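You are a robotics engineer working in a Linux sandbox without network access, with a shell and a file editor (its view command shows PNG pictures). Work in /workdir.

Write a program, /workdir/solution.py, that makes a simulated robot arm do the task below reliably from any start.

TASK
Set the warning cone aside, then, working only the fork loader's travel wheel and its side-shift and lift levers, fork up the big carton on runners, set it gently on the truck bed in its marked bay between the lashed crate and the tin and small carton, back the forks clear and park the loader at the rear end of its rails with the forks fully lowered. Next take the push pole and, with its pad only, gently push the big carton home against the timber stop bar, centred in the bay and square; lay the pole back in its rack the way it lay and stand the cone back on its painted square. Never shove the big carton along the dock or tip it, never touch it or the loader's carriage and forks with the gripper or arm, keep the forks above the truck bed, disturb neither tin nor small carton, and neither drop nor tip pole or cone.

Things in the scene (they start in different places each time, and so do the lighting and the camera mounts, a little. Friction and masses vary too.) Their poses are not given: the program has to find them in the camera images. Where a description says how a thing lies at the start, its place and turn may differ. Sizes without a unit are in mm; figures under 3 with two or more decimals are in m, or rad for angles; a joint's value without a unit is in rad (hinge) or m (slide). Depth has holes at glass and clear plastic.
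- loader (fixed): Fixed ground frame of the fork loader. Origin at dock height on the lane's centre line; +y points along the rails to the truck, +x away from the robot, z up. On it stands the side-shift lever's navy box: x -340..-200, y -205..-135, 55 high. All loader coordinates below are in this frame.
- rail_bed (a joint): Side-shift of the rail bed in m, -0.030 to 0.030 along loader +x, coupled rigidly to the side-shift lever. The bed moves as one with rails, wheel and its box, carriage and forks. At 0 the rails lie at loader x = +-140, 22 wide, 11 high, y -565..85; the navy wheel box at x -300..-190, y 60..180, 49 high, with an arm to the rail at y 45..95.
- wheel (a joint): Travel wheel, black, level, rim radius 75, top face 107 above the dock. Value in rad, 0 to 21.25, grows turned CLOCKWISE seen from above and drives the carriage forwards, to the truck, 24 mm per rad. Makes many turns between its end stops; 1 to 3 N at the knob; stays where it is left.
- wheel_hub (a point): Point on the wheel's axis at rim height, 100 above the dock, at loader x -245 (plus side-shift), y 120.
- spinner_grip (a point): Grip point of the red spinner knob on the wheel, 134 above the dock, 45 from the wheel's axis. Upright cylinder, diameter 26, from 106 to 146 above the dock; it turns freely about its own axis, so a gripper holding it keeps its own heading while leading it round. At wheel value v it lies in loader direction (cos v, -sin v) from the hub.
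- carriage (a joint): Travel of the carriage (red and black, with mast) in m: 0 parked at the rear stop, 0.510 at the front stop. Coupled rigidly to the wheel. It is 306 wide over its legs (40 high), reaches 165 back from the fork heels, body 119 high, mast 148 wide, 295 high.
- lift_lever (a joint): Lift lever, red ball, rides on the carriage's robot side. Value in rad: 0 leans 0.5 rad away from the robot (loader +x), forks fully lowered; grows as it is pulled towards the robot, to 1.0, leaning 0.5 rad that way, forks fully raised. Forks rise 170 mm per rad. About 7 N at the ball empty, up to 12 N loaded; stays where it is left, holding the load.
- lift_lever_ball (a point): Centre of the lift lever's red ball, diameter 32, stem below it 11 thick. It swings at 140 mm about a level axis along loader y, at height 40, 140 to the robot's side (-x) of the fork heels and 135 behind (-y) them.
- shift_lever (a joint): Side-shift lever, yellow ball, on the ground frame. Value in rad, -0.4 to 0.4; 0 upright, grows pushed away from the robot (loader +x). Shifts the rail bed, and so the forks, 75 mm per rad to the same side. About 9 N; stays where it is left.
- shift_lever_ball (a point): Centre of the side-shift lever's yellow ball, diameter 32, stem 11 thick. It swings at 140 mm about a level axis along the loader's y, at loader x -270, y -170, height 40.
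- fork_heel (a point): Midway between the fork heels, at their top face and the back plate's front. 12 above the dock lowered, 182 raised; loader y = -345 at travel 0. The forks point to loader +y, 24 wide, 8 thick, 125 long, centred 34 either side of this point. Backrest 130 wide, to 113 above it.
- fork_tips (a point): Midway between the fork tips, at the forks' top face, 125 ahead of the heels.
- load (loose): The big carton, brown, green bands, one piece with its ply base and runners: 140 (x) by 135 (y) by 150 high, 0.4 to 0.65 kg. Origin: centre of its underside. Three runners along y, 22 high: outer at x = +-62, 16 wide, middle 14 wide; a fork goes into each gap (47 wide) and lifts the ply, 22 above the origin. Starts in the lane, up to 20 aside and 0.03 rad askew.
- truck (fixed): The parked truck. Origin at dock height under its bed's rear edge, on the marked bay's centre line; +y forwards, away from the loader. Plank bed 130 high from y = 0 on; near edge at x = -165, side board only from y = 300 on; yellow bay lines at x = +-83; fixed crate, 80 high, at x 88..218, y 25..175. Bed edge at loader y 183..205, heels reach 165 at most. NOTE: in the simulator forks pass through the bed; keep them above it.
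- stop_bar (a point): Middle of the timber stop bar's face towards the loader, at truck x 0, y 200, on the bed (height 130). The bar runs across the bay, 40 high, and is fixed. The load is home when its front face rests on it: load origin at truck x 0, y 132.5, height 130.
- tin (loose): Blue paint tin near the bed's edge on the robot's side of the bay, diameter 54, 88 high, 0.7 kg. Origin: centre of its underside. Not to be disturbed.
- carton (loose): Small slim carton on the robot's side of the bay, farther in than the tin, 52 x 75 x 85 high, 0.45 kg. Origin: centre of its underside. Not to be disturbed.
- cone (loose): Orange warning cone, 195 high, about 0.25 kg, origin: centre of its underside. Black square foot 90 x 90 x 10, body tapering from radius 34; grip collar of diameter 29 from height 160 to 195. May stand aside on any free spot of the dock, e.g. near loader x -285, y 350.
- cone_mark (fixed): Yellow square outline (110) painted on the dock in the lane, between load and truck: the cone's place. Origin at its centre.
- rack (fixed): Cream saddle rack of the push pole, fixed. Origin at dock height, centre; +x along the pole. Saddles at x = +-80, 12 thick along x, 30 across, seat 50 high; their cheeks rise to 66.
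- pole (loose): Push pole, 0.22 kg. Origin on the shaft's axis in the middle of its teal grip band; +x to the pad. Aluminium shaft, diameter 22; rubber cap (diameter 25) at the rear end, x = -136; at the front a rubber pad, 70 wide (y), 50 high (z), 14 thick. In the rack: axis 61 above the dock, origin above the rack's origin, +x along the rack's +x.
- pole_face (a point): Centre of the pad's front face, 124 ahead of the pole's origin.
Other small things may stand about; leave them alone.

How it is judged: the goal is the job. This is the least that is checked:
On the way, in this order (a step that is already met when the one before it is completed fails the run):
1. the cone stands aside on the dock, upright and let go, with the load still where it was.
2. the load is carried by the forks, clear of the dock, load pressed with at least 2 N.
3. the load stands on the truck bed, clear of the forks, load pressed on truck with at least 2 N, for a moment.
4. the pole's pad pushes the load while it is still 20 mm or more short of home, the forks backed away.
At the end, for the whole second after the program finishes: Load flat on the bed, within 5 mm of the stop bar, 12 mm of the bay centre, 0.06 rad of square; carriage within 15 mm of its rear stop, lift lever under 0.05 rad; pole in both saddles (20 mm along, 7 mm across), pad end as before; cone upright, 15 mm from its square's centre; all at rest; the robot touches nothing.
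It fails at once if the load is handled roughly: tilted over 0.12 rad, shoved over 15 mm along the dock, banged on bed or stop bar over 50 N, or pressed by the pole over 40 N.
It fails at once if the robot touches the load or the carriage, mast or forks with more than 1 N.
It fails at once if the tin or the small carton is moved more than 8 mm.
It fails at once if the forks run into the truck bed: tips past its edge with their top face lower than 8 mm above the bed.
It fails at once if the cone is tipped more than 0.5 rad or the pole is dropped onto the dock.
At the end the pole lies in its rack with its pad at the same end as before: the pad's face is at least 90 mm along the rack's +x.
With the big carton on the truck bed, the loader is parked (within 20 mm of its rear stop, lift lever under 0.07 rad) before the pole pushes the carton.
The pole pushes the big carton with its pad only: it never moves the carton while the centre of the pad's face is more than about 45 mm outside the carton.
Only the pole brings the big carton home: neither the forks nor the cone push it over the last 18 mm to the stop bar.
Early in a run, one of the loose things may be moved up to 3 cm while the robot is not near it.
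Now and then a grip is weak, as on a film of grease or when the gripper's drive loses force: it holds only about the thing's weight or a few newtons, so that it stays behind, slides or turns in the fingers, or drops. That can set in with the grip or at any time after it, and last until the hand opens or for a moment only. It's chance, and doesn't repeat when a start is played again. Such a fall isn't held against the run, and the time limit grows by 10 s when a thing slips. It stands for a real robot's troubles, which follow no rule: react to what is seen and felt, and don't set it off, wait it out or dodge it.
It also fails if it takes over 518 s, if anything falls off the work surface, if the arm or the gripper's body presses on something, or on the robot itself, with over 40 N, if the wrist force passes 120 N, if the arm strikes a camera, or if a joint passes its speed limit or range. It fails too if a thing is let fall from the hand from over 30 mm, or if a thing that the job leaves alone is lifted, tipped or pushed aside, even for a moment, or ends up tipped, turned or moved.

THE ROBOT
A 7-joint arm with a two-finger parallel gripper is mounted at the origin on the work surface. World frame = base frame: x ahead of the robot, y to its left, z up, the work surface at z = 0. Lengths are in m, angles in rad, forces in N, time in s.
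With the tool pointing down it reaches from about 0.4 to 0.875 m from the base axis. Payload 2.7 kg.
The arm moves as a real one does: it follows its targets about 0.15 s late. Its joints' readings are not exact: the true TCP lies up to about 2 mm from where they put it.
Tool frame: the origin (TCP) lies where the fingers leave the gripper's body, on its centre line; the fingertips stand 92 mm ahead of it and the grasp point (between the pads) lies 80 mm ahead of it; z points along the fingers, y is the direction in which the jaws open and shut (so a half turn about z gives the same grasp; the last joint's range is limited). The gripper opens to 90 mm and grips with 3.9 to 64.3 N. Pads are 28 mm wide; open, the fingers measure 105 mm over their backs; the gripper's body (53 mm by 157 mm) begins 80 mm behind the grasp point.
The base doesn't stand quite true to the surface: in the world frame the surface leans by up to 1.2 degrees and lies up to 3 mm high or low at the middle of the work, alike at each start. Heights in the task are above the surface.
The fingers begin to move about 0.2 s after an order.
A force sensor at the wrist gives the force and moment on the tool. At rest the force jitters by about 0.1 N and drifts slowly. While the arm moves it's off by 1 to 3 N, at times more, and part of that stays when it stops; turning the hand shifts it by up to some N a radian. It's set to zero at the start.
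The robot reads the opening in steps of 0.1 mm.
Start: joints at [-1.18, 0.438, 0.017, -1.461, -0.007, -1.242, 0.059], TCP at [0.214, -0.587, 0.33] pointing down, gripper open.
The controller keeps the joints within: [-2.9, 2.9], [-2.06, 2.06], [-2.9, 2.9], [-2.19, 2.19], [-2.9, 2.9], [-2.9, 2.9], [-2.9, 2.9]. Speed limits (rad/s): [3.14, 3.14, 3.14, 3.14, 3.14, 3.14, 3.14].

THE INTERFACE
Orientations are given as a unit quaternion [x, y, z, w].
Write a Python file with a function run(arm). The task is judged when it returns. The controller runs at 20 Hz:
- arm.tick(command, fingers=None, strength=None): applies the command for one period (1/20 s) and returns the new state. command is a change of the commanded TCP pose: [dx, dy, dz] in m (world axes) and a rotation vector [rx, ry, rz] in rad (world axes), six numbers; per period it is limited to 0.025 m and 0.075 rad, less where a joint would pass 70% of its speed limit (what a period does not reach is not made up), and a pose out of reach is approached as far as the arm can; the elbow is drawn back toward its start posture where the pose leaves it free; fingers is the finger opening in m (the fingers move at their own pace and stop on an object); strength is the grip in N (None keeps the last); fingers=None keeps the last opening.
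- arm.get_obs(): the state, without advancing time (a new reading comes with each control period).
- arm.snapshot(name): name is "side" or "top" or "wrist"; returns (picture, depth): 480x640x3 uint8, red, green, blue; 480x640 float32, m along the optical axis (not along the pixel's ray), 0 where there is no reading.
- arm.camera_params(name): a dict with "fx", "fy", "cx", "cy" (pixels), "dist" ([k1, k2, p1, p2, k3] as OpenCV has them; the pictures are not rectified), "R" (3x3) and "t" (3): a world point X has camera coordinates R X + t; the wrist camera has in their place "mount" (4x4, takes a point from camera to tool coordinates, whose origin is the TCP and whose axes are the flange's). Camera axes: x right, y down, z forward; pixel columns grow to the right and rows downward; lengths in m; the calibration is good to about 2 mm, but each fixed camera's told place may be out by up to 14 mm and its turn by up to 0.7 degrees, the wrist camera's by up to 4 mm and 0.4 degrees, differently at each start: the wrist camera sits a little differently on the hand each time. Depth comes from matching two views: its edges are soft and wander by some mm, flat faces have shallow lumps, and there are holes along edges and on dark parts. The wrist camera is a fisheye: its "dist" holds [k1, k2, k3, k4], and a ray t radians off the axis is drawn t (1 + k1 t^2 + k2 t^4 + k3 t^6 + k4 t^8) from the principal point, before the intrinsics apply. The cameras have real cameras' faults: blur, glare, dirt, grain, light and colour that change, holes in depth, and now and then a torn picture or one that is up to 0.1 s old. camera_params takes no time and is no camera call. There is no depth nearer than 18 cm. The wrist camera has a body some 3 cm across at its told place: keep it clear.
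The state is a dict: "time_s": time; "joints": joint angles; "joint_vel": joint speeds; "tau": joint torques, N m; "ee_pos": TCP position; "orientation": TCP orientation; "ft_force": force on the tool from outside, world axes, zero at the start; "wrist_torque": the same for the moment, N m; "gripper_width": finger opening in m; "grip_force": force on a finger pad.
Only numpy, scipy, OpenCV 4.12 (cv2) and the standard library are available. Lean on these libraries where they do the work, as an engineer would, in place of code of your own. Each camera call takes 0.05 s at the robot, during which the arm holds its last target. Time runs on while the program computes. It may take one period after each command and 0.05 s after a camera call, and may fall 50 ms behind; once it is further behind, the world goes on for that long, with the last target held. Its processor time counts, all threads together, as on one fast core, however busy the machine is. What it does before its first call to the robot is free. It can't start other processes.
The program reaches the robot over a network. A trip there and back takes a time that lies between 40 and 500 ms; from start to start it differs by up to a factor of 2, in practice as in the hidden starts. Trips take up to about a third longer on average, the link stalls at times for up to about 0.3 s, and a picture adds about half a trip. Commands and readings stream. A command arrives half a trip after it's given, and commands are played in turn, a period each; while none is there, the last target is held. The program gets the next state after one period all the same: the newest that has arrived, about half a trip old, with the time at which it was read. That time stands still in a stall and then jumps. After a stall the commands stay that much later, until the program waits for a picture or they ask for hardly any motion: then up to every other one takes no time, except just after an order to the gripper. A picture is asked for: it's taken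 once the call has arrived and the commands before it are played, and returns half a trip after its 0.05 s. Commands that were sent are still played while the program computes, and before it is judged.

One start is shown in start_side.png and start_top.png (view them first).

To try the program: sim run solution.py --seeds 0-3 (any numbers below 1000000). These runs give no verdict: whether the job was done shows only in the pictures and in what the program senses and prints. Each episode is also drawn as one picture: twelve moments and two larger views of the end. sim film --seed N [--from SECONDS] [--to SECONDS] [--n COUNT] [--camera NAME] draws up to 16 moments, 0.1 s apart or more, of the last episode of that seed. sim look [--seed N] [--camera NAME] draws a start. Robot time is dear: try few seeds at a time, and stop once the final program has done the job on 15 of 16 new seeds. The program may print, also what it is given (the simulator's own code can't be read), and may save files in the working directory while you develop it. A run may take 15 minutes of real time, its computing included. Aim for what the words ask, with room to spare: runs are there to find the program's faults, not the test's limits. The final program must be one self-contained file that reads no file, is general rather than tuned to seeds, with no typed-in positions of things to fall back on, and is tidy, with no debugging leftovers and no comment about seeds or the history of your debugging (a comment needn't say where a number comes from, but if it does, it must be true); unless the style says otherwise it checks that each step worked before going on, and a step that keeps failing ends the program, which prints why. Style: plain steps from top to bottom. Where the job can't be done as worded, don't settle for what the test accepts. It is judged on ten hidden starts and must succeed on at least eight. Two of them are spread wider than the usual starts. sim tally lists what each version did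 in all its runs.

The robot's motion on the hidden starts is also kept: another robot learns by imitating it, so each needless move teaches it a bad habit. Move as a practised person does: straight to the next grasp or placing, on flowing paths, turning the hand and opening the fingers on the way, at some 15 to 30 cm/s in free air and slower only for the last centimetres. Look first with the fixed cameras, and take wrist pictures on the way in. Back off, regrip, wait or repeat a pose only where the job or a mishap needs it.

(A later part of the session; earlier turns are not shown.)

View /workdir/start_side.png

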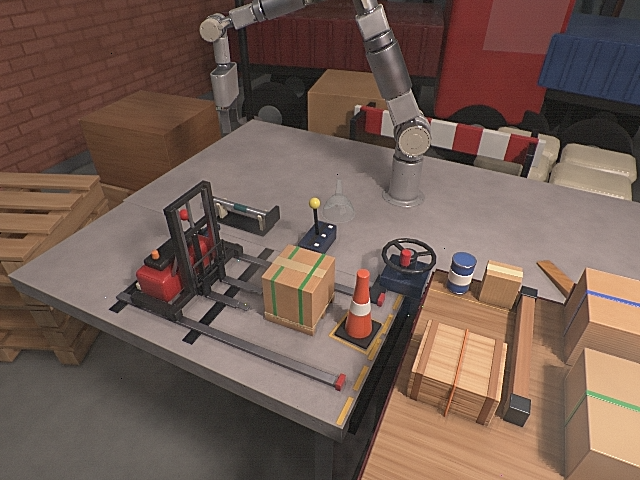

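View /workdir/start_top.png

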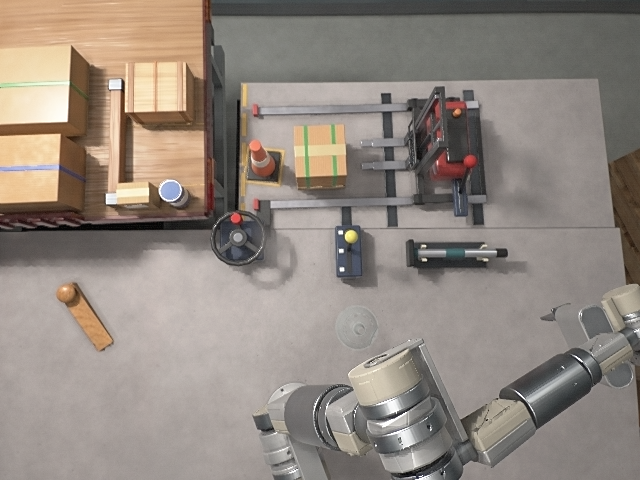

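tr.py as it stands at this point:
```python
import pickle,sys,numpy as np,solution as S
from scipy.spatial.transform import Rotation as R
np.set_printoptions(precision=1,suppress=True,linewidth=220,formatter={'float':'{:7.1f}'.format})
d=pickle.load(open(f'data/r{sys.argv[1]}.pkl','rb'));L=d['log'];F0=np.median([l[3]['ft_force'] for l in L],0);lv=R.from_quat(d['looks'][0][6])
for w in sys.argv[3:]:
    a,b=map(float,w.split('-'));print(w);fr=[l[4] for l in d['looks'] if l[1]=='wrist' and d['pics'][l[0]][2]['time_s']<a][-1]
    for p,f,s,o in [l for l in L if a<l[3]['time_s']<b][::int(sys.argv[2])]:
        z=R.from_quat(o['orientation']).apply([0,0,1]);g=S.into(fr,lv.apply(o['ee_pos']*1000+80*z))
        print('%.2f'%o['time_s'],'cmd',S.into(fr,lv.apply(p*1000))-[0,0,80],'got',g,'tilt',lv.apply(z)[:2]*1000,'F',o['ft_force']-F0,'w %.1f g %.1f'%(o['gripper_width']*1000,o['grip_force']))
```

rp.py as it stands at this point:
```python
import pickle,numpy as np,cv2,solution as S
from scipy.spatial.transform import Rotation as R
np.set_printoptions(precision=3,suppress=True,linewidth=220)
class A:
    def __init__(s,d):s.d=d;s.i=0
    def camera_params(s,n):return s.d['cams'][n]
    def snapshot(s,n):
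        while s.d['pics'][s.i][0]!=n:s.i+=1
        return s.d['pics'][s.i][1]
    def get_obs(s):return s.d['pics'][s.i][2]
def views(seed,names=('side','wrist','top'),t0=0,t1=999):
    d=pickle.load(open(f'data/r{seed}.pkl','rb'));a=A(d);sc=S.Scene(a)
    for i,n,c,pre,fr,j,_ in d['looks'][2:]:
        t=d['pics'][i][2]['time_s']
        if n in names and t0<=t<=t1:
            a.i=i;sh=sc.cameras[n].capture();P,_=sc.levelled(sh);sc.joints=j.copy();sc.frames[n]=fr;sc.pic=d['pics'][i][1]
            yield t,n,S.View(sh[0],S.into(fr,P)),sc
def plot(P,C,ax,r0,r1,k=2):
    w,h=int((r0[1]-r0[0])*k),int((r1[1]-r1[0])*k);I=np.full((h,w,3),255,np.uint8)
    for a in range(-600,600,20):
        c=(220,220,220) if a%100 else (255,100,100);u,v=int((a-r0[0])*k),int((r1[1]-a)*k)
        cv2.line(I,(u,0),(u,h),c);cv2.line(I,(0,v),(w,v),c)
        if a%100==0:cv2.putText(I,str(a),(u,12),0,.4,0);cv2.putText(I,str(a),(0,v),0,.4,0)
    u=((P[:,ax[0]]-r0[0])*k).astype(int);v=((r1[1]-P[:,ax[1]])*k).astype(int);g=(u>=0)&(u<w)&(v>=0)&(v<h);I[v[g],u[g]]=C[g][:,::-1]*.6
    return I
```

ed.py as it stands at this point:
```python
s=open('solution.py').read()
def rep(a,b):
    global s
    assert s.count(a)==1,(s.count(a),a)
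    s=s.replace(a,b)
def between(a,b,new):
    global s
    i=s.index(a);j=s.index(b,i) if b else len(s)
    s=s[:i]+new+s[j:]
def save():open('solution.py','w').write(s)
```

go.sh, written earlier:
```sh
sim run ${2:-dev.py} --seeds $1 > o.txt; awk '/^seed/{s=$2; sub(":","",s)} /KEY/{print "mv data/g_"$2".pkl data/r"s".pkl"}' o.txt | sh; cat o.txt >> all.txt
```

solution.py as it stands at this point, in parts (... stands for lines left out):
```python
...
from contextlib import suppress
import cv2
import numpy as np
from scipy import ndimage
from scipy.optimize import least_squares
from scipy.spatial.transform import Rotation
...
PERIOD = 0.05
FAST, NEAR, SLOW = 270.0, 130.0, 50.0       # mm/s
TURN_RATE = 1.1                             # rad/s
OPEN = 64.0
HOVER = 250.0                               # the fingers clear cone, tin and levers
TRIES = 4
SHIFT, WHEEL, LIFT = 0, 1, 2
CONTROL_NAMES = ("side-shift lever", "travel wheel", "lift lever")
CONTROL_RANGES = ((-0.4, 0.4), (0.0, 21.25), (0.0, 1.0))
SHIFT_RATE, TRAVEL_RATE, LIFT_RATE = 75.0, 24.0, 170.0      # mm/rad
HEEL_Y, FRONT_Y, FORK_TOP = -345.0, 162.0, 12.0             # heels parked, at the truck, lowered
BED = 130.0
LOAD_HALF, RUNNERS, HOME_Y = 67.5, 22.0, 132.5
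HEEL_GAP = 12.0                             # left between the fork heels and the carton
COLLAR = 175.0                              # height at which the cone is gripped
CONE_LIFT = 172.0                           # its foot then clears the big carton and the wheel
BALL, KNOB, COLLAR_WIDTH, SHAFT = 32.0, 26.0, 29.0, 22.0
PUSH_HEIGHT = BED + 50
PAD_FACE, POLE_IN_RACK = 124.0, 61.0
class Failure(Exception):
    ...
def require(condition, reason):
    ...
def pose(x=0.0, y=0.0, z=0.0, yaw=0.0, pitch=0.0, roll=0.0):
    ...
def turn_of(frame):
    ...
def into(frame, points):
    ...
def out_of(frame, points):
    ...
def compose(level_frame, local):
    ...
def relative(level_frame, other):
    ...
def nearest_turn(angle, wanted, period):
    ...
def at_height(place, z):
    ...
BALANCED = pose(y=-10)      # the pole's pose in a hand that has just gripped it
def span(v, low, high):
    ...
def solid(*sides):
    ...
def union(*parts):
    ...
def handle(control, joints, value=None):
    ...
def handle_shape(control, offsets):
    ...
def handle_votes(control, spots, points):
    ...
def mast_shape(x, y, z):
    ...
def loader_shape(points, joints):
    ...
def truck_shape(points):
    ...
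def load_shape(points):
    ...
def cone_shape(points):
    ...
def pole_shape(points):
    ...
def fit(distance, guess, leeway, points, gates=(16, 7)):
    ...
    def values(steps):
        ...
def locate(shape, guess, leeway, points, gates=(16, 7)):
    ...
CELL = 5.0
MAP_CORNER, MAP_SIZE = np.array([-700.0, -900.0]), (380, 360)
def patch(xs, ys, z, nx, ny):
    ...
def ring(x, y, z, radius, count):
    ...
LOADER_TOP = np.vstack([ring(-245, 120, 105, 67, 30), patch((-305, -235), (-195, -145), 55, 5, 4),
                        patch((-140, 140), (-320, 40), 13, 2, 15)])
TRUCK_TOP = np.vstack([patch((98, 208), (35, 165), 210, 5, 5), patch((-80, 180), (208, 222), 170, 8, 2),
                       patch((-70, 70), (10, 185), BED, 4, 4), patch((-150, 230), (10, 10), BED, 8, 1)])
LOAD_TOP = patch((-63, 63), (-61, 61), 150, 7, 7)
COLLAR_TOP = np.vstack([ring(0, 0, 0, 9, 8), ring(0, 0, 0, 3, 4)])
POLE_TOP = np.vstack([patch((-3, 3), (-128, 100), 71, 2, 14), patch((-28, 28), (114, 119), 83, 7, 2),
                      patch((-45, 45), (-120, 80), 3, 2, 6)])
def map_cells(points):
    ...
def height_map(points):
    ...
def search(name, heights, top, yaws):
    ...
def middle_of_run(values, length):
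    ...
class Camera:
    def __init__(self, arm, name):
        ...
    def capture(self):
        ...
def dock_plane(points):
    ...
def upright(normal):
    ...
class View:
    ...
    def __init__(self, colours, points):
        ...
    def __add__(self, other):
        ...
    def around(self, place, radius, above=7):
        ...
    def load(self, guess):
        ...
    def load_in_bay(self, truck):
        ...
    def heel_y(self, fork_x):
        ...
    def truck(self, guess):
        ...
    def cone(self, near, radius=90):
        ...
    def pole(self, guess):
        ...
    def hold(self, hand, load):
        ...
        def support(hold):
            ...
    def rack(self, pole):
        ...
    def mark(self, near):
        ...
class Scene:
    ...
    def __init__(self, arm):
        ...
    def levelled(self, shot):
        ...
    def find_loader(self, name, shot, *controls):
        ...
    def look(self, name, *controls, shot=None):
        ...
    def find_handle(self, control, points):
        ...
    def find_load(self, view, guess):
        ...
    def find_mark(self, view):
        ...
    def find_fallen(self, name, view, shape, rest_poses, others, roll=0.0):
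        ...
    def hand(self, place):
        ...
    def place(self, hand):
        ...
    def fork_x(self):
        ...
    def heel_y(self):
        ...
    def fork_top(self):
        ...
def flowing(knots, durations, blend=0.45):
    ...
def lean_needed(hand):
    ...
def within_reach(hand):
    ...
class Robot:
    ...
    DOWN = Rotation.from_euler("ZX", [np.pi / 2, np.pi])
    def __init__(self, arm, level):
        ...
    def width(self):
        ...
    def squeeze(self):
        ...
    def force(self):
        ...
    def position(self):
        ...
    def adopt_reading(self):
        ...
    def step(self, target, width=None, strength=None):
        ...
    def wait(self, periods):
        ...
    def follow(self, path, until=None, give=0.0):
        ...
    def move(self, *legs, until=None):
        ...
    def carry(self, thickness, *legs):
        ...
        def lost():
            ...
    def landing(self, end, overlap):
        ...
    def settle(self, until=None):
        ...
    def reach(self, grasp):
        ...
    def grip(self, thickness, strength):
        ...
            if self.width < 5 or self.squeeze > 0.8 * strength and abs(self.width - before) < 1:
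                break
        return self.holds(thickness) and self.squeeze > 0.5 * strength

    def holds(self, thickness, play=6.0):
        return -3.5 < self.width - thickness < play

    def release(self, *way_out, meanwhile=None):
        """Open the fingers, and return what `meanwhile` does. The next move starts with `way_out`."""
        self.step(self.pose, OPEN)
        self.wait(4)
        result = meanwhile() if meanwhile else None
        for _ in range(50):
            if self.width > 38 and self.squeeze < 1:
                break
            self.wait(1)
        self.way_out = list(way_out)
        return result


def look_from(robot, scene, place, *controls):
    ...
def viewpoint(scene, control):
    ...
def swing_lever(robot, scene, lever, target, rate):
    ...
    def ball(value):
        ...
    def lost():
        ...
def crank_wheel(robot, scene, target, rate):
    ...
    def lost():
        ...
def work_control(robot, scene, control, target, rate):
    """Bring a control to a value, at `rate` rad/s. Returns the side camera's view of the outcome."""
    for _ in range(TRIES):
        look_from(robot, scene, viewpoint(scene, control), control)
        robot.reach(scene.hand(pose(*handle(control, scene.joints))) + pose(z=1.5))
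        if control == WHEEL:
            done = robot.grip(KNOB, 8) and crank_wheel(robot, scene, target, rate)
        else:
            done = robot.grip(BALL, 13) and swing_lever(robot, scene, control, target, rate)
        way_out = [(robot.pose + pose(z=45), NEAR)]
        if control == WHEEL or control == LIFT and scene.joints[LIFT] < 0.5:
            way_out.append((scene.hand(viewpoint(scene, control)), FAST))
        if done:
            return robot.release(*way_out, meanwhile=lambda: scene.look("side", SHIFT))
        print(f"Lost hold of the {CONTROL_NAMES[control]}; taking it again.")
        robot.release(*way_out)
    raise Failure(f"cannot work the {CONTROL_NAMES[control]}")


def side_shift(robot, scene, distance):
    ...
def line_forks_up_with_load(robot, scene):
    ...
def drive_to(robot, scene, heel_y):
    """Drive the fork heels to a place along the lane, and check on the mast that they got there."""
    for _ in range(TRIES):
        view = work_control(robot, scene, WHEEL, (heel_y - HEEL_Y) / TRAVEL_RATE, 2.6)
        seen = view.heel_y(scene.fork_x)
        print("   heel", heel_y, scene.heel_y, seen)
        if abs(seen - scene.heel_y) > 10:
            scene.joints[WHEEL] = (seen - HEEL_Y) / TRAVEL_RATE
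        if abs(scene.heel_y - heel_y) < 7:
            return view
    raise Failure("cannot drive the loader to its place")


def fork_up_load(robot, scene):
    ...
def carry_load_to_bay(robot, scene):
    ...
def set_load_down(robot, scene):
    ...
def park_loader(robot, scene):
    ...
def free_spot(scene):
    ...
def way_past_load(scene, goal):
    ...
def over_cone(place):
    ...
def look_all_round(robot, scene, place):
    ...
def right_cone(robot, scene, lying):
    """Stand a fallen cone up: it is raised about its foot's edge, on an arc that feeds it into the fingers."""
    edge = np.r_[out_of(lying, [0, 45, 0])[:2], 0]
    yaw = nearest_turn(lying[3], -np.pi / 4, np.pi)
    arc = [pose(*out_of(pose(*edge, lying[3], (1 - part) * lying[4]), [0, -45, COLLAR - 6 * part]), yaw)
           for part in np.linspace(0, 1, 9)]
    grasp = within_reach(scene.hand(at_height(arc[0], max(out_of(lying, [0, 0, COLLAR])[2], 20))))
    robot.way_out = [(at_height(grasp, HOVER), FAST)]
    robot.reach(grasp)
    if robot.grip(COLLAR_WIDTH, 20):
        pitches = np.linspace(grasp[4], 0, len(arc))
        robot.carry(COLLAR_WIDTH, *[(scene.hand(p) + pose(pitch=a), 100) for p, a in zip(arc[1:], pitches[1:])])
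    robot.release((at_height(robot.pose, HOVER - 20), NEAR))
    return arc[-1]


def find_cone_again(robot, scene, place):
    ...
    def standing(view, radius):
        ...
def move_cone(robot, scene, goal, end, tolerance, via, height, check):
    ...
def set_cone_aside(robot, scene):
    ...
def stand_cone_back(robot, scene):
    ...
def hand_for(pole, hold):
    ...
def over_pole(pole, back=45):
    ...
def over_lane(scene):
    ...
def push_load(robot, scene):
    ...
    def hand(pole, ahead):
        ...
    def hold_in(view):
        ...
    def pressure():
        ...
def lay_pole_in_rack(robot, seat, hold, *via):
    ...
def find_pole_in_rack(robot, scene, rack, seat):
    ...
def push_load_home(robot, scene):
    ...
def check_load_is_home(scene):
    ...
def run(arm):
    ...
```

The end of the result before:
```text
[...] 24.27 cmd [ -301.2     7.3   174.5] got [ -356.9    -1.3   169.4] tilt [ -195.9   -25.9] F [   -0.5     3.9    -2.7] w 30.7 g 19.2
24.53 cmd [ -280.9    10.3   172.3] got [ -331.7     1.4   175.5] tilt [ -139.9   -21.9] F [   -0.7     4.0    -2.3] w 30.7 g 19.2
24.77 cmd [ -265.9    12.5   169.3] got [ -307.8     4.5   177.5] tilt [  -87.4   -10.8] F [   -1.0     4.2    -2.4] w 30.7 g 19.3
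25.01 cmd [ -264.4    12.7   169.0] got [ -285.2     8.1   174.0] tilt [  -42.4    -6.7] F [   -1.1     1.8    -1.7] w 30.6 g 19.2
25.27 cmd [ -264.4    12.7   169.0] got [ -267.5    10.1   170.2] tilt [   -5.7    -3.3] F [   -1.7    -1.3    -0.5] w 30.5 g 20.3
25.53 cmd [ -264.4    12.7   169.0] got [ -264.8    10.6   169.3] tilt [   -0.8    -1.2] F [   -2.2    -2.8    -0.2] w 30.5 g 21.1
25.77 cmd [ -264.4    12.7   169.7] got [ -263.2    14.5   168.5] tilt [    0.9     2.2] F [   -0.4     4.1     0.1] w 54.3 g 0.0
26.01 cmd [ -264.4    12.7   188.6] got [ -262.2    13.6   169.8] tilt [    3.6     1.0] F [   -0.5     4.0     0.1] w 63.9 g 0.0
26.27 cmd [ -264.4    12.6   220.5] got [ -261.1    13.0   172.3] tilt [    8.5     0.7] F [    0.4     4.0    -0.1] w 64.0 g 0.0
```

```bash
cd /workdir; python3 tr.py 6 3 32-34 39.3-40.7| cut -c1-200; sed -i 's/grip(COLLAR_WIDTH, 20)/grip(COLLAR_WIDTH, 11)/' solution.py; sed -i 's/20:.029/11:.029/' inj.py
```

```text
32-34
32.04 cmd [ -188.0    -6.4   174.7] got [ -187.9    -5.8   175.6] tilt [    0.1     2.4] F [   -0.0     0.1     0.2] w 62.6 g 0.0
32.18 cmd [ -188.0    -6.4   174.7] got [ -188.0    -5.9   175.2] tilt [   -0.6     3.3] F [   -0.1    -0.0     0.2] w 48.1 g 0.0
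32.33 cmd [ -188.0    -6.4   174.7] got [ -188.2    -5.7   174.8] tilt [   -1.5     4.2] F [   -2.0    -0.5     1.7] w 35.4 g 0.6
32.49 cmd [ -188.0    -6.4   174.7] got [ -188.4    -5.9   174.3] tilt [   -2.1     3.5] F [   -0.1     0.1    -1.6] w 28.5 g 14.9
32.62 cmd [ -188.0    -6.4   176.8] got [ -188.3    -6.1   174.2] tilt [   -2.5     2.6] F [   -1.6     0.3    -1.1] w 28.5 g 15.0
32.78 cmd [ -188.0    -6.4   188.4] got [ -188.0    -6.2   174.1] tilt [   -2.4     1.8] F [    0.9     0.5     0.9] w 28.5 g 15.0
32.93 cmd [ -188.0    -6.4   208.1] got [ -187.9    -6.3   174.2] tilt [   -2.3     1.6] F [    0.2     0.4    -1.2] w 28.5 g 15.0
33.09 cmd [ -188.0    -6.4   231.0] got [ -187.7    -6.6   175.7] tilt [    0.5     1.5] F [    0.3    -0.1    -1.4] w 28.5 g 15.0
33.24 cmd [ -188.0    -6.4   255.2] got [ -191.1    -6.9   182.2] tilt [   -5.4     1.3] F [   -0.4    -0.2    -1.4] w 28.5 g 15.0
33.38 cmd [ -188.0    -6.4   279.5] got [ -190.0    -6.8   199.4] tilt [   -3.8     1.5] F [   -0.8    -0.1    -1.7] w 27.5 g 14.9
33.51 cmd [ -188.0    -6.4   296.5] got [ -188.3    -6.7   218.4] tilt [    0.4     1.7] F [    0.0     0.3    -0.1] w 3.7 g 0.0
33.69 cmd [ -188.0    -6.4   297.7] got [ -188.3    -6.6   247.2] tilt [    0.8     1.8] F [   -0.1    -0.4     0.3] w 0.4 g 0.0
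33.82 cmd [ -188.0    -6.4   297.7] got [ -188.3    -6.6   267.4] tilt [    0.9     1.8] F [    0.2    -0.1     0.0] w 0.4 g 0.0
33.98 cmd [ -188.0    -6.4   297.7] got [ -187.8    -6.6   291.2] tilt [    3.0     1.9] F [   -0.3     0.5     1.1] w 0.4 g 0.0
39.3-40.7
39.33 cmd [ -186.2    -7.0   255.2] got [ -189.6    -6.5   181.5] tilt [  -11.7     2.2] F [    0.3    -0.1    -2.3] w 28.5 g 15.0
39.49 cmd [ -186.2    -7.0   279.5] got [ -187.7    -6.0   203.7] tilt [   -6.0     5.0] F [    0.5     0.3     0.7] w 23.7 g 0.0
39.66 cmd [ -186.2    -7.0   289.6] got [ -186.5    -6.3   230.1] tilt [   -1.6     5.2] F [   -0.1     0.2    -0.2] w 1.0 g 0.0
39.80 cmd [ -186.2    -7.0   289.6] got [ -186.4    -5.7   252.7] tilt [   -1.4     5.6] F [    0.0     0.1     0.2] w 0.4 g 0.0
39.95 cmd [ -186.2    -7.0   289.6] got [ -186.0    -5.3   275.7] tilt [    0.0     5.7] F [    0.3    -0.2    -0.2] w 0.4 g 0.0
40.10 cmd [ -186.2    -7.0   289.6] got [ -185.7    -5.5   288.1] tilt [    1.5     4.0] F [    0.2    -0.0     0.7] w 0.4 g 0.0
40.25 cmd [ -186.2    -7.0   289.6] got [ -186.4    -5.7   289.7] tilt [   -0.6     2.9] F [   -0.0    -0.0     0.1] w 4.5 g 0.0
40.41 cmd [ -186.2    -7.0   289.6] got [ -186.4    -5.7   289.9] tilt [   -1.1     2.3] F [   -0.1     0.1     0.0] w 22.3 g 0.0
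40.53 cmd [ -186.2    -7.0   289.6] got [ -186.3    -6.3   290.0] tilt [   -1.0     1.9] F [   -0.0    -0.2     0.0] w 37.2 g 0.0
```

```bash
cd /workdir; cp solution.py debug_version.py; sed -i '/^ *print("   /d; s/^TRIES = 4/TRIES = 6/' solution.py; sh go.sh 5-6 inj.py; grep -v ' look ' o.txt; awk 'length>120{print FILENAME":"NR": "length}' solution.py; grep -n print solution.py; wc -l solution.py
```

```text
seed 5: ran (41.15 s, 0.93 s of it while the program computed)
  peaks (forces smoothed over 0.04 s; joint_speed as a share of its limit): {'wrist_N': 3.08, 'joint_speed': 0.48}
  printed:
    11.6 INJECT 15 1 46 10 1
    14.2 Looking for the cone: it slipped from the fingers.
    39.6 Stopped: test over.
    KEY 13658
seed 6: ran (49.69 s, 0.77 s of it while the program computed)
  peaks (forces smoothed over 0.04 s; joint_speed as a share of its limit): {'wrist_N': 15.34, 'joint_speed': 0.48}
  printed:
    10.8 INJECT 15 1 50 10 1
    13.1 Looking for the cone: it slipped from the fingers.
    48.2 Stopped: test over.
    KEY 76244
seed 5 drawn, picture: /workdir/pics/film_66_5.png
seed 6 drawn, picture: /workdir/pics/film_66_6.png
2 run
807:        print(f"Lost hold of the {CONTROL_NAMES[control]}; taking it again.")
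969:            print(f"Looking for the cone: {failure}.")
1062:        print("The pole slipped from the fingers; looking for it.")
1127:        print("The job is done.")
1129:        print(f"Stopped: {failure}.")
1129 solution.py
```

```bash
cd /workdir; rm -f data/g_*; sh go.sh 200-203; grep -v ' look ' o.txt; cat > audit.py <<'E'
from rp import *
import sys
from scipy import ndimage
for s in sys.argv[1:]:
    d=pickle.load(open(f'data/r{s}.pkl','rb'));L=d['log'];g=lambda k:np.array([l[3][k] for l in L])
    F=g('ft_force');t=g('time_s');free=~ndimage.binary_dilation(g('gripper_width')<.05,iterations=3)&(t>8)
    dF=np.linalg.norm(F[free]-ndimage.median_filter(F[free],(41,1)),axis=1)
    print(s,'open-hand force max %.1f at %.1f'%(dF.max(),t[free][dF.argmax()]),'pad force',g('grip_force')[free].max().round(2),'j4',g('joints')[:,3].min().round(3),'j7',g('joints')[:,6].min().round(2))
    for t,n,v,sc in views(s,('side',)):
        P=S.into(sc.truck,v.points);m=(abs(P[:,2]-216)<6)&(P[:,0]<-88)&(P[:,0]>-175)
        tin=P[m&(P[:,1]<85)&(P[:,1]>0)];c=P[m&(P[:,1]>92)&(P[:,1]<195)]
        e=lambda Q:np.r_[np.percentile(Q[:,0],2),np.percentile(Q[:,1],(2,98))].round(0) if len(Q)>20 else None
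        z=160 if sc.joints[2]>.9 else 0
        try:l=v.load(S.at_height(sc.load,z));w='dock',(l-sc.load)[:3].round(1),'on forks %.1f'%(l[0]-sc.fork_x)
        except S.Failure:w='truck',S.relative(sc.truck,v.load(S.compose(sc.truck,S.pose(0,50,z))) if z else v.load_in_bay(sc.truck))[:4]
        print('  %.0f'%t,sc.joints,*w,'tin',e(tin),'carton',e(c))
E
OMP_NUM_THREADS=1 python3 audit.py 200 201 202 203
```

```text
seed 200: ran (132.67 s, 1.57 s of it while the program computed)
  peaks (forces smoothed over 0.04 s; joint_speed as a share of its limit): {'wrist_N': 26.0, 'joint_speed': 0.25}
  printed:
    131.0 The job is done.
    KEY 99492
seed 201: ran (124.62 s, 1.68 s of it while the program computed)
  peaks (forces smoothed over 0.04 s; joint_speed as a share of its limit): {'wrist_N': 22.17, 'joint_speed': 0.26}
  printed:
    123.0 The job is done.
    KEY 97790
seed 202: ran (120.65 s, 1.56 s of it while the program computed)
  peaks (forces smoothed over 0.04 s; joint_speed as a share of its limit): {'wrist_N': 25.89, 'joint_speed': 0.21}
  printed:
    119.0 The job is done.
    KEY 66462
seed 203: ran (135.3 s, 1.57 s of it while the program computed)
  peaks (forces smoothed over 0.04 s; joint_speed as a share of its limit): {'wrist_N': 27.78, 'joint_speed': 0.26}
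  printed:
    133.6 The job is done.
    KEY 76515
seed 200 drawn, picture: /workdir/pics/film_70_200.png
seed 201 drawn, picture: /workdir/pics/film_70_201.png
seed 202 drawn, picture: /workdir/pics/film_70_202.png
seed 203 drawn, picture: /workdir/pics/film_70_203.png
4 run
200 open-hand force max 2.0 at 15.1 pad force 0.0 j4 -2.133 j7 -2.36
  21 [ 0.046  0.01  -0.004] dock [ 1.1 -0.7 -0. ] on forks 0.0 tin [-140.   41.   83.] carton [-137.  108.  176.]
  32 [ 0.039  6.687 -0.004] dock [ 0.3 -0.1  0.1] on forks -0.2 tin [-141.   41.   83.] carton [-135.  108.  176.]
  42 [0.038 6.687 0.997] dock [  0.2   1.4 159.8] on forks -0.3 tin [-142.   41.   84.] carton [-138.  109.  175.]
  49 [-0.163  6.687  0.997] dock [-15.    1.2 159.3] on forks -0.3 tin [-138.   41.   84.] carton [-137.  109.  176.]
  63 [-0.17  21.083  0.997] truck [ -0.823  46.597 159.622   0.003] tin None carton [-137.  121.  176.]
  71 [-0.168 21.083  0.785] truck [ -1.064  47.092 129.534   0.001] tin None carton [-139.  119.  175.]
  87 [-0.159  0.016  0.788] truck [ -0.282  47.071 129.913   0.001] tin None carton [-138.  120.  176.]
  96 [-0.157  0.016  0.001] truck [ -0.922  46.322 130.047   0.003] tin None carton [-138.  120.  176.]
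  106 [-0.157  0.016  0.001] truck [ -0.35   47.148 130.295   0.003] tin None carton [-140.  120.  176.]
  111 [-0.157  0.016  0.001] truck [ -0.357 130.32  129.498   0.002] tin [-140.   40.   56.] carton None
201 open-hand force max 1.7 at 14.0 pad force 0.0 j4 -2.117 j7 -2.3
  19 [ 0.092 -0.029 -0.009] dock [1.  0.  0.3] on forks 1.7 tin [-143.   35.   78.] carton [-140.  107.  176.]
  29 [ 0.093  6.576 -0.009] dock [ 1.4 -0.2  0.1] on forks 2.0 tin [-143.   35.   81.] carton [-141.  106.  175.]
  38 [0.09  6.576 0.999] dock [  0.5   2.5 160.1] on forks 1.4 tin [-142.   34.   78.] carton [-139.  106.  175.]
  45 [0.151 6.576 0.999] dock [  5.5   2.6 159.8] on forks 1.8 tin [-140.   34.   79.] carton [-139.  106.  174.]
  58 [ 0.178 21.066  0.999] truck [  2.214  33.881 160.831  -0.006] tin None carton [-139.  111.  175.]
  65 [ 0.183 21.066  0.781] truck [  2.851  34.009 130.714  -0.011] tin None carton [-137.  109.  174.]
  80 [0.165 0.209 0.784] truck [  2.795  34.243 131.06   -0.005] tin None carton [-138.  110.  175.]
  89 [ 0.166  0.209 -0.002] truck [  2.466  33.997 130.641  -0.003] tin None carton [-137.  108.  174.]
  99 [ 0.166  0.209 -0.002] truck [  2.69   34.256 130.851  -0.008] tin None carton [-140.  110.  175.]
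  104 [ 0.166  0.209 -0.002] truck [  0.956 132.042 130.277   0.003] tin [-139.   33.   60.] carton None
202 open-hand force max 3.3 at 21.3 pad force 0.9 j4 -2.146 j7 -2.53
  21 [-0.102  0.017 -0.005] dock [-0.7  0.5  0.7] on forks 0.4 tin [-140.   38.   84.] carton [-140.  111.  178.]
  30 [-0.101  6.388 -0.005] dock [-0.1 -0.3  0.2] on forks 1.0 tin [-142.   38.   83.] carton [-141.  110.  178.]
  40 [-0.106  6.388  0.996] dock [ -0.3   1.4 160.5] on forks 1.2 tin [-143.   39.   83.] carton [-140.  110.  179.]
  53 [-0.095 21.116  0.996] truck [  0.702  39.769 159.668   0.011] tin None carton [-140.  115.  178.]
  61 [-0.087 21.116  0.787] truck [  0.599  39.717 130.17    0.008] tin None carton [-140.  113.  179.]
  76 [-0.082  0.127  0.787] truck [  0.891  39.786 130.16    0.009] tin None carton [-140.  113.  178.]
  85 [-0.08   0.127 -0.004] truck [  0.369  39.781 130.35    0.01 ] tin None carton [-138.  113.  178.]
  95 [-0.08   0.127 -0.004] truck [  0.46   39.805 130.123   0.008] tin None carton [-140.  113.  179.]
  100 [-0.08   0.127 -0.004] truck [  0.546 133.162 129.942   0.017] tin [-141.   38.   62.] carton None
203 open-hand force max 2.0 at 98.0 pad force 0.0 j4 -2.128 j7 -2.55
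  21 [-0.109  0.013  0.003] dock [ 0.7 -0.   0.6] on forks -0.0 tin [-140.   41.   84.] carton [-135.  104.  172.]
  32 [-0.12   7.327  0.003] dock [-0.1 -0.5  0.7] on forks -0.0 tin [-140.   40.   83.] carton [-139.  103.  171.]
  42 [-0.123  7.327  1.001] dock [  0.8   1.5 159.3] on forks 1.1 tin [-139.   40.   84.] carton [-137.  104.  173.]
  49 [0.046 7.327 1.001] dock [ 13.1   1.7 159.5] on forks 0.8 tin [-139.   42.   84.] carton [-135.  104.  172.]
  62 [ 0.05  21.122  1.001] truck [ -0.857  37.154 159.573   0.023] tin None carton [-135.  104.  171.]
  70 [ 0.059 21.122  0.779] truck [ -0.853  37.566 129.661   0.02 ] tin None carton [-137.  104.  172.]
  87 [ 0.054 -0.013  0.783] truck [ -0.788  37.276 129.388   0.024] tin None carton [-136.  106.  172.]
  97 [ 0.076 -0.013 -0.004] truck [ -0.855  36.977 129.322   0.029] tin None carton [-136.  105.  172.]
  107 [ 0.076 -0.013 -0.004] truck [ -0.673  37.34  129.493   0.032] tin None carton [-137.  104.  173.]
  113 [ 0.076 -0.013 -0.004] truck [  0.881 130.636 128.895  -0.007] tin [-132.   38.   53.] carton None
```

```bash
cd /workdir; python3 tr.py 202 1 19.8-22.3| cut -c1-200; python3 tr.py 201 4 77.5-79.6| cut -c1-200; cat > a10.py <<'E'
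from rp import *
for s in (200,201,202,203):print(s,[(round(sc.heel_y),v.heel_y(sc.fork_x).item()) for t,n,v,sc in views(s,('side',),25,100)])
E
python3 a10.py
```

View /workdir/pics/film_70_202.png

```text
19.8-22.3
19.82 cmd [ -295.7  -169.6   179.5] got [ -284.0  -169.0   182.2] tilt [   17.8    -2.3] F [    9.9    -6.7    14.8] w 31.3 g 13.0
19.87 cmd [ -295.7  -169.6   179.5] got [ -284.1  -169.0   182.2] tilt [   17.7    -2.3] F [   10.0    -6.7    14.8] w 31.3 g 13.0
19.89 cmd [ -295.7  -169.6   179.5] got [ -284.0  -168.9   182.2] tilt [   17.8    -2.3] F [   10.0    -6.7    14.9] w 31.3 g 13.0
19.98 cmd [ -295.7  -169.6   179.5] got [ -284.1  -169.0   182.2] tilt [   17.7    -2.3] F [   10.0    -6.6    14.9] w 31.3 g 13.0
20.64 cmd [ -295.7  -169.6   179.6] got [ -295.1  -167.9   177.9] tilt [   -2.9     4.1] F [   -0.2     0.1    -0.0] w 63.0 g 0.0
20.69 cmd [ -295.7  -169.6   180.2] got [ -295.4  -168.2   178.2] tilt [   -2.7     4.0] F [   -0.1     0.1     0.0] w 63.6 g 0.0
20.75 cmd [ -295.7  -169.6   181.6] got [ -295.6  -168.5   178.7] tilt [   -2.1     3.8] F [   -0.1     0.0     0.1] w 63.9 g 0.0
20.81 cmd [ -295.7  -169.6   184.2] got [ -295.8  -168.7   179.1] tilt [   -1.6     3.7] F [    0.0     0.1    -0.0] w 64.0 g 0.0
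20.82 cmd [ -295.7  -169.6   188.1] got [ -295.8  -168.8   179.1] tilt [   -1.4     3.7] F [    0.0     0.1     0.1] w 64.0 g 0.0
20.86 cmd [ -295.7  -169.6   193.2] got [ -295.9  -168.9   179.3] tilt [   -1.2     3.6] F [   -0.2     0.1     0.2] w 64.0 g 0.0
20.94 cmd [ -295.7  -169.6   199.1] got [ -296.0  -169.0   179.6] tilt [   -0.7     3.5] F [   -0.1     0.1     0.1] w 64.0 g 0.0
21.00 cmd [ -295.6  -169.3   205.4] got [ -296.0  -169.1   179.8] tilt [   -0.5     3.5] F [   -0.1    -0.0    -0.0] w 64.0 g 0.0
21.04 cmd [ -295.2  -168.0   211.4] got [ -296.1  -169.1   179.9] tilt [   -0.6     3.5] F [   -0.0    -0.1    -0.1] w 64.0 g 0.0
21.08 cmd [ -294.4  -165.0   216.8] got [ -296.3  -169.2   180.0] tilt [   -0.9     3.1] F [    0.1     0.0     0.1] w 64.0 g 0.0
21.12 cmd [ -292.8  -159.7   221.4] got [ -296.6  -169.4   180.2] tilt [   -1.5     2.8] F [    0.2     0.0     0.0] w 64.0 g 0.0
21.20 cmd [ -290.6  -151.8   225.0] got [ -297.7  -169.2   181.0] tilt [   -3.5     3.3] F [    0.3    -0.2    -0.5] w 64.0 g 0.0
21.25 cmd [ -287.6  -141.6   227.7] got [ -299.1  -168.8   182.1] tilt [   -6.3     4.2] F [   -0.2     0.2    -0.7] w 64.0 g 0.0
21.30 cmd [ -284.3  -129.8   229.9] got [ -299.9  -168.7   184.6] tilt [   -7.7     4.8] F [    1.9     0.5    -2.6] w 64.0 g 0.9
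21.35 cmd [ -280.6  -117.2   231.7] got [ -299.7  -169.0   188.9] tilt [   -7.5     4.5] F [   -0.2     0.5    -0.7] w 64.0 g 0.0
21.40 cmd [ -276.9  -104.3   233.5] got [ -299.1  -169.5   194.5] tilt [   -6.2     3.9] F [    0.0    -0.0    -0.6] w 64.0 g 0.0
21.46 cmd [ -273.2   -91.4   235.3] got [ -298.1  -170.0   201.9] tilt [   -3.8     2.9] F [   -0.3    -0.3     0.5] w 64.0 g 0.0
21.49 cmd [ -269.5   -78.6   237.1] got [ -297.5  -169.9   206.1] tilt [   -2.6     2.3] F [   -0.3    -0.3     0.2] w 64.0 g 0.0
21.53 cmd [ -265.8   -65.7   238.8] got [ -296.8  -169.0   211.2] tilt [   -1.2     1.6] F [   -0.1    -1.0     0.2] w 64.0 g 0.0
21.60 cmd [ -262.1   -52.9   240.6] got [ -295.7  -165.9   218.4] tilt [    0.2     0.5] F [   -0.2    -1.9     0.4] w 64.0 g 0.0
21.65 cmd [ -258.5   -40.0   242.4] got [ -294.2  -160.6   222.8] tilt [    0.6     0.0] F [   -0.7    -1.8     0.3] w 64.0 g 0.0
21.68 cmd [ -254.8   -27.3   244.1] got [ -292.6  -155.5   225.2] tilt [    0.9     0.0] F [   -0.3    -1.3     0.0] w 64.0 g 0.0
21.74 cmd [ -251.4   -15.3   245.8] got [ -289.2  -144.3   228.7] tilt [    1.0     0.3] F [   -0.7    -1.1     0.5] w 64.0 g 0.0
21.81 cmd [ -248.4    -4.8   247.2] got [ -284.6  -129.1   231.8] tilt [    0.9     0.7] F [   -0.3    -0.6     0.1] w 64.0 g 0.0
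21.85 cmd [ -245.9     3.5   248.4] got [ -281.5  -118.9   233.5] tilt [    0.8     0.9] F [   -0.6    -0.3    -0.2] w 64.0 g 0.0
21.90 cmd [ -244.3     9.4   249.2] got [ -277.8  -106.4   235.3] tilt [    0.7     1.0] F [    0.0    -0.0     0.1] w 64.0 g 0.0
21.95 cmd [ -243.3    12.9   249.7] got [ -274.0   -93.7   237.2] tilt [    0.5     1.1] F [   -0.9    -0.4    -0.4] w 64.0 g 0.0
21.99 cmd [ -242.8    14.5   249.9] got [ -270.8   -83.0   238.7] tilt [    0.6     1.1] F [   -0.3    -0.0    -0.7] w 64.0 g 0.0
22.02 cmd [ -242.7    14.9   250.0] got [ -268.3   -74.5   239.9] tilt [    0.5     1.1] F [    0.0    -0.5     0.1] w 64.0 g 0.0
22.10 cmd [ -242.7    15.0   250.0] got [ -262.6   -55.4   242.6] tilt [    0.7     1.0] F [    0.6    -0.3     0.2] w 64.0 g 0.0
22.14 cmd [ -242.7    15.0   250.0] got [ -259.5   -44.9   244.4] tilt [    1.5     1.1] F [    0.6    -0.7     0.3] w 64.0 g 0.0
22.18 cmd [ -242.7    15.0   250.0] got [ -257.0   -36.6   246.0] tilt [    2.5     1.2] F [    0.8     0.6     0.3] w 64.0 g 0.0
22.25 cmd [ -242.7    15.0   250.0] got [ -251.8   -19.5   249.8] tilt [    6.0     1.5] F [    0.5    -0.5     0.7] w 64.0 g 0.0
77.5-79.6
77.52 cmd [ -193.0    98.7   135.4] got [ -263.2    86.1   136.5] tilt [   -1.3     2.4] F [   -3.7     1.6     1.3] w 25.8 g 8.0
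77.71 cmd [ -188.5   113.1   135.5] got [ -239.7    74.7   136.5] tilt [   -0.7     0.3] F [   -3.2    -0.2     3.2] w 25.8 g 8.0
77.92 cmd [ -188.2   116.4   135.5] got [ -214.5    77.7   136.5] tilt [   -1.0     2.3] F [   -6.3     5.7     4.7] w 25.8 g 8.0
78.12 cmd [ -188.2   116.4   135.5] got [ -198.8    88.8   136.3] tilt [   -4.8     2.8] F [   -9.2     4.4     8.8] w 25.8 g 8.0
78.32 cmd [ -188.2   116.4   135.5] got [ -190.4   102.6   136.3] tilt [   -4.7     3.7] F [   -8.2     0.9     7.3] w 25.8 g 8.0
78.53 cmd [ -188.2   116.4   135.5] got [ -188.6   108.4   136.3] tilt [   -4.2     2.6] F [   -7.2    -0.3     6.4] w 25.8 g 8.0
78.68 cmd [ -188.2   116.4   135.5] got [ -188.5   109.0   136.3] tilt [   -4.1     2.2] F [   -6.4    -0.8     6.1] w 25.8 g 8.0
78.92 cmd [ -188.2   116.4   135.5] got [ -188.4   109.7   136.3] tilt [   -3.8     1.7] F [   -5.2    -1.2     5.9] w 25.8 g 8.0
79.12 cmd [ -188.2   116.4   135.5] got [ -188.3   110.4   136.3] tilt [   -3.6     1.3] F [   -4.3    -1.5     5.8] w 25.8 g 8.0
200 [(-185, -187.0), (-185, -183.0), (-185, -183.0), (161, 161.0), (161, 161.0), (-345, -343.0), (-345, -345.0)]
201 [(-187, -187.0), (-187, -185.0), (-187, -185.0), (161, 161.0), (161, 161.0), (-340, -341.0), (-340, -347.0), (-340, -347.0)]
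202 [(-192, -193.0), (-192, -189.0), (162, 163.0), (162, 163.0), (-342, -341.0), (-342, -345.0), (-342, -345.0), (-342, -345.0)]
203 [(-169, -171.0), (-169, -167.0), (-169, -167.0), (162, 163.0), (162, 161.0), (-345, -343.0), (-345, -345.0)]
```

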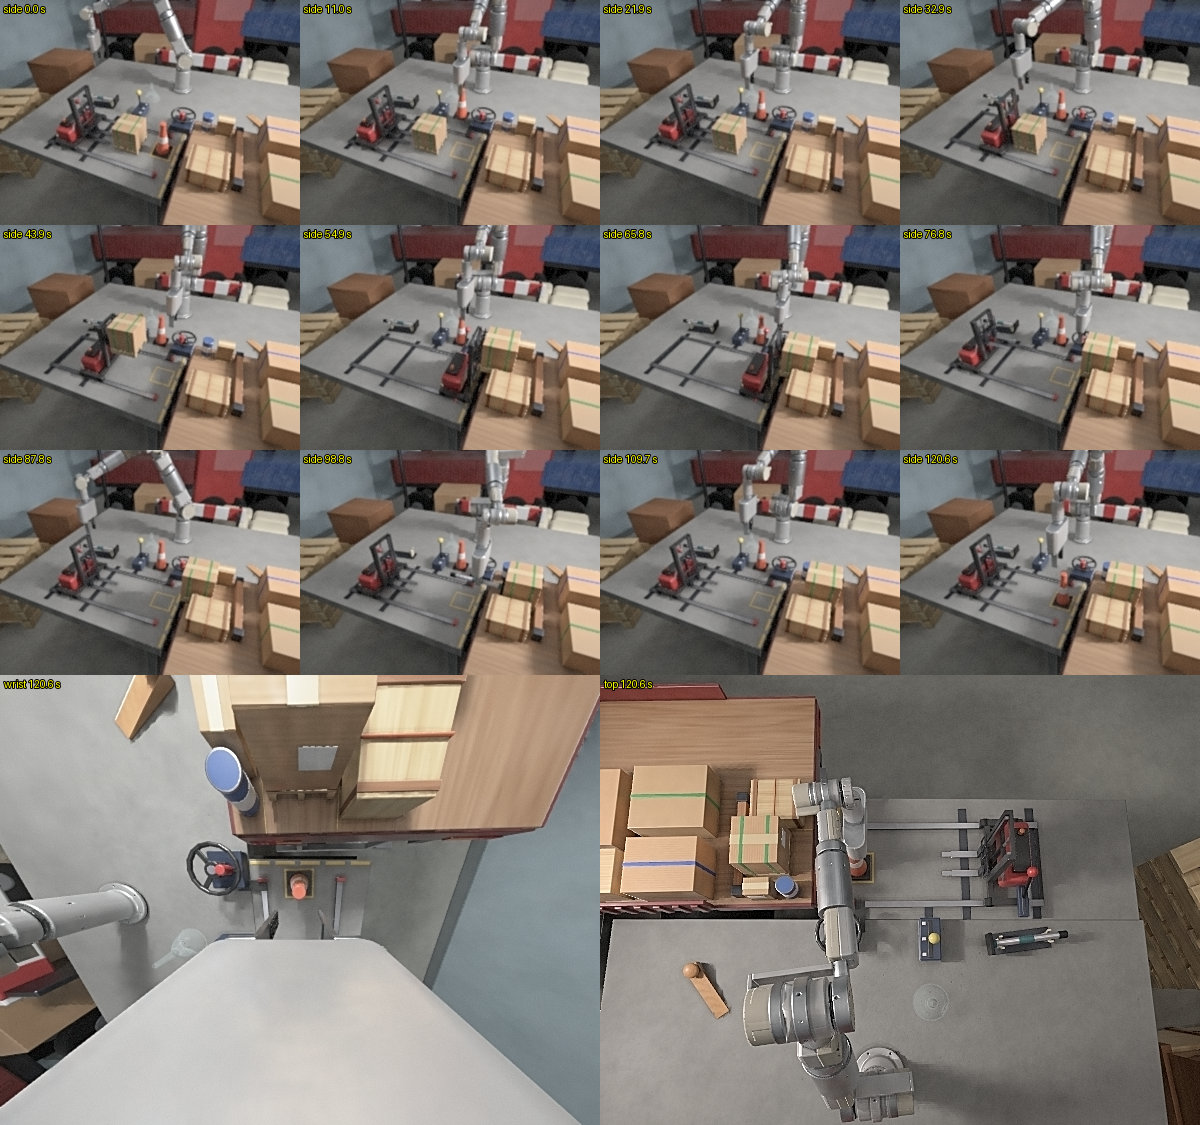

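```bash
cd /workdir; cat > e10.py <<'E'
from ed import *
rep('''    def release(self, *way_out, meanwhile=None):
        """Open the fingers, and return what `meanwhile` does. The next move starts with `way_out`."""
        self.step(self.pose, OPEN)
        self.wait(4)
''','''    def release(self, *way_out, ease_to=None, meanwhile=None):
        """Open the fingers, and return what `meanwhile` does. The next move starts with `way_out`.

        Easing the target back to where the hand is keeps a strained arm from springing on.
        """
        self.step(self.pose, OPEN)
        self.follow(np.linspace(self.pose, self.pose if ease_to is None else ease_to, 5)[1:])
''')
rep('''        way_out = [(robot.pose + pose(z=45), NEAR)]
''','''        here = np.r_[robot.position, robot.pose[3:]] if done else robot.pose
        way_out = [(here + pose(z=45), NEAR)]
''')
rep("robot.release(*way_out, meanwhile=","robot.release(*way_out, ease_to=here, meanwhile=")
rep("        if abs(scene.heel_y - heel_y) < 7:","        if abs(scene.heel_y - heel_y) < 7 and abs(seen - heel_y) < 10:")
rep("        if abs(seen - scene.heel_y) > 10:","        if abs(seen - scene.heel_y) > 20:")
save()
E
python3 e10.py; md5sum solution.py; sim run solution.py --seeds 300-307 | grep -v -e printed -e drawn
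```

```text
e26a71cbb1a592b2d5a0367548c7efaf  solution.py
seed 300: ran (129.91 s, 1.19 s of it while the program computed)
  peaks (forces smoothed over 0.04 s; joint_speed as a share of its limit): {'wrist_N': 67.5, 'joint_speed': 0.23}
    Looking for the cone: it slipped from the fingers.
    The job is done.
seed 301: ran (123.77 s, 1.09 s of it while the program computed)
  peaks (forces smoothed over 0.04 s; joint_speed as a share of its limit): {'wrist_N': 25.24, 'joint_speed': 0.23}
    The job is done.
seed 302: ran (125.69 s, 0.82 s of it while the program computed)
  peaks (forces smoothed over 0.04 s; joint_speed as a share of its limit): {'wrist_N': 23.98, 'joint_speed': 0.23}
    The job is done.
seed 303: ran (142.17 s, 1.4 s of it while the program computed)
  peaks (forces smoothed over 0.04 s; joint_speed as a share of its limit): {'wrist_N': 24.65, 'joint_speed': 0.21}
    The pole slipped from the fingers; looking for it.
    The job is done.
seed 304: ran (130.6 s, 1.07 s of it while the program computed)
  peaks (forces smoothed over 0.04 s; joint_speed as a share of its limit): {'wrist_N': 23.95, 'joint_speed': 0.22}
    The job is done.
seed 305: ran (129.52 s, 1.12 s of it while the program computed)
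  peaks (forces smoothed over 0.04 s; joint_speed as a share of its limit): {'wrist_N': 25.38, 'joint_speed': 0.21}
    The job is done.
seed 306: ran (126.36 s, 1.43 s of it while the program computed)
  peaks (forces smoothed over 0.04 s; joint_speed as a share of its limit): {'wrist_N': 26.76, 'joint_speed': 0.22}
    The job is done.
seed 307: ran (132.78 s, 1.38 s of it while the program computed)
  peaks (forces smoothed over 0.04 s; joint_speed as a share of its limit): {'wrist_N': 25.15, 'joint_speed': 0.24}
    Looking for the cone: it slipped from the fingers.
    The job is done.
8 run
```

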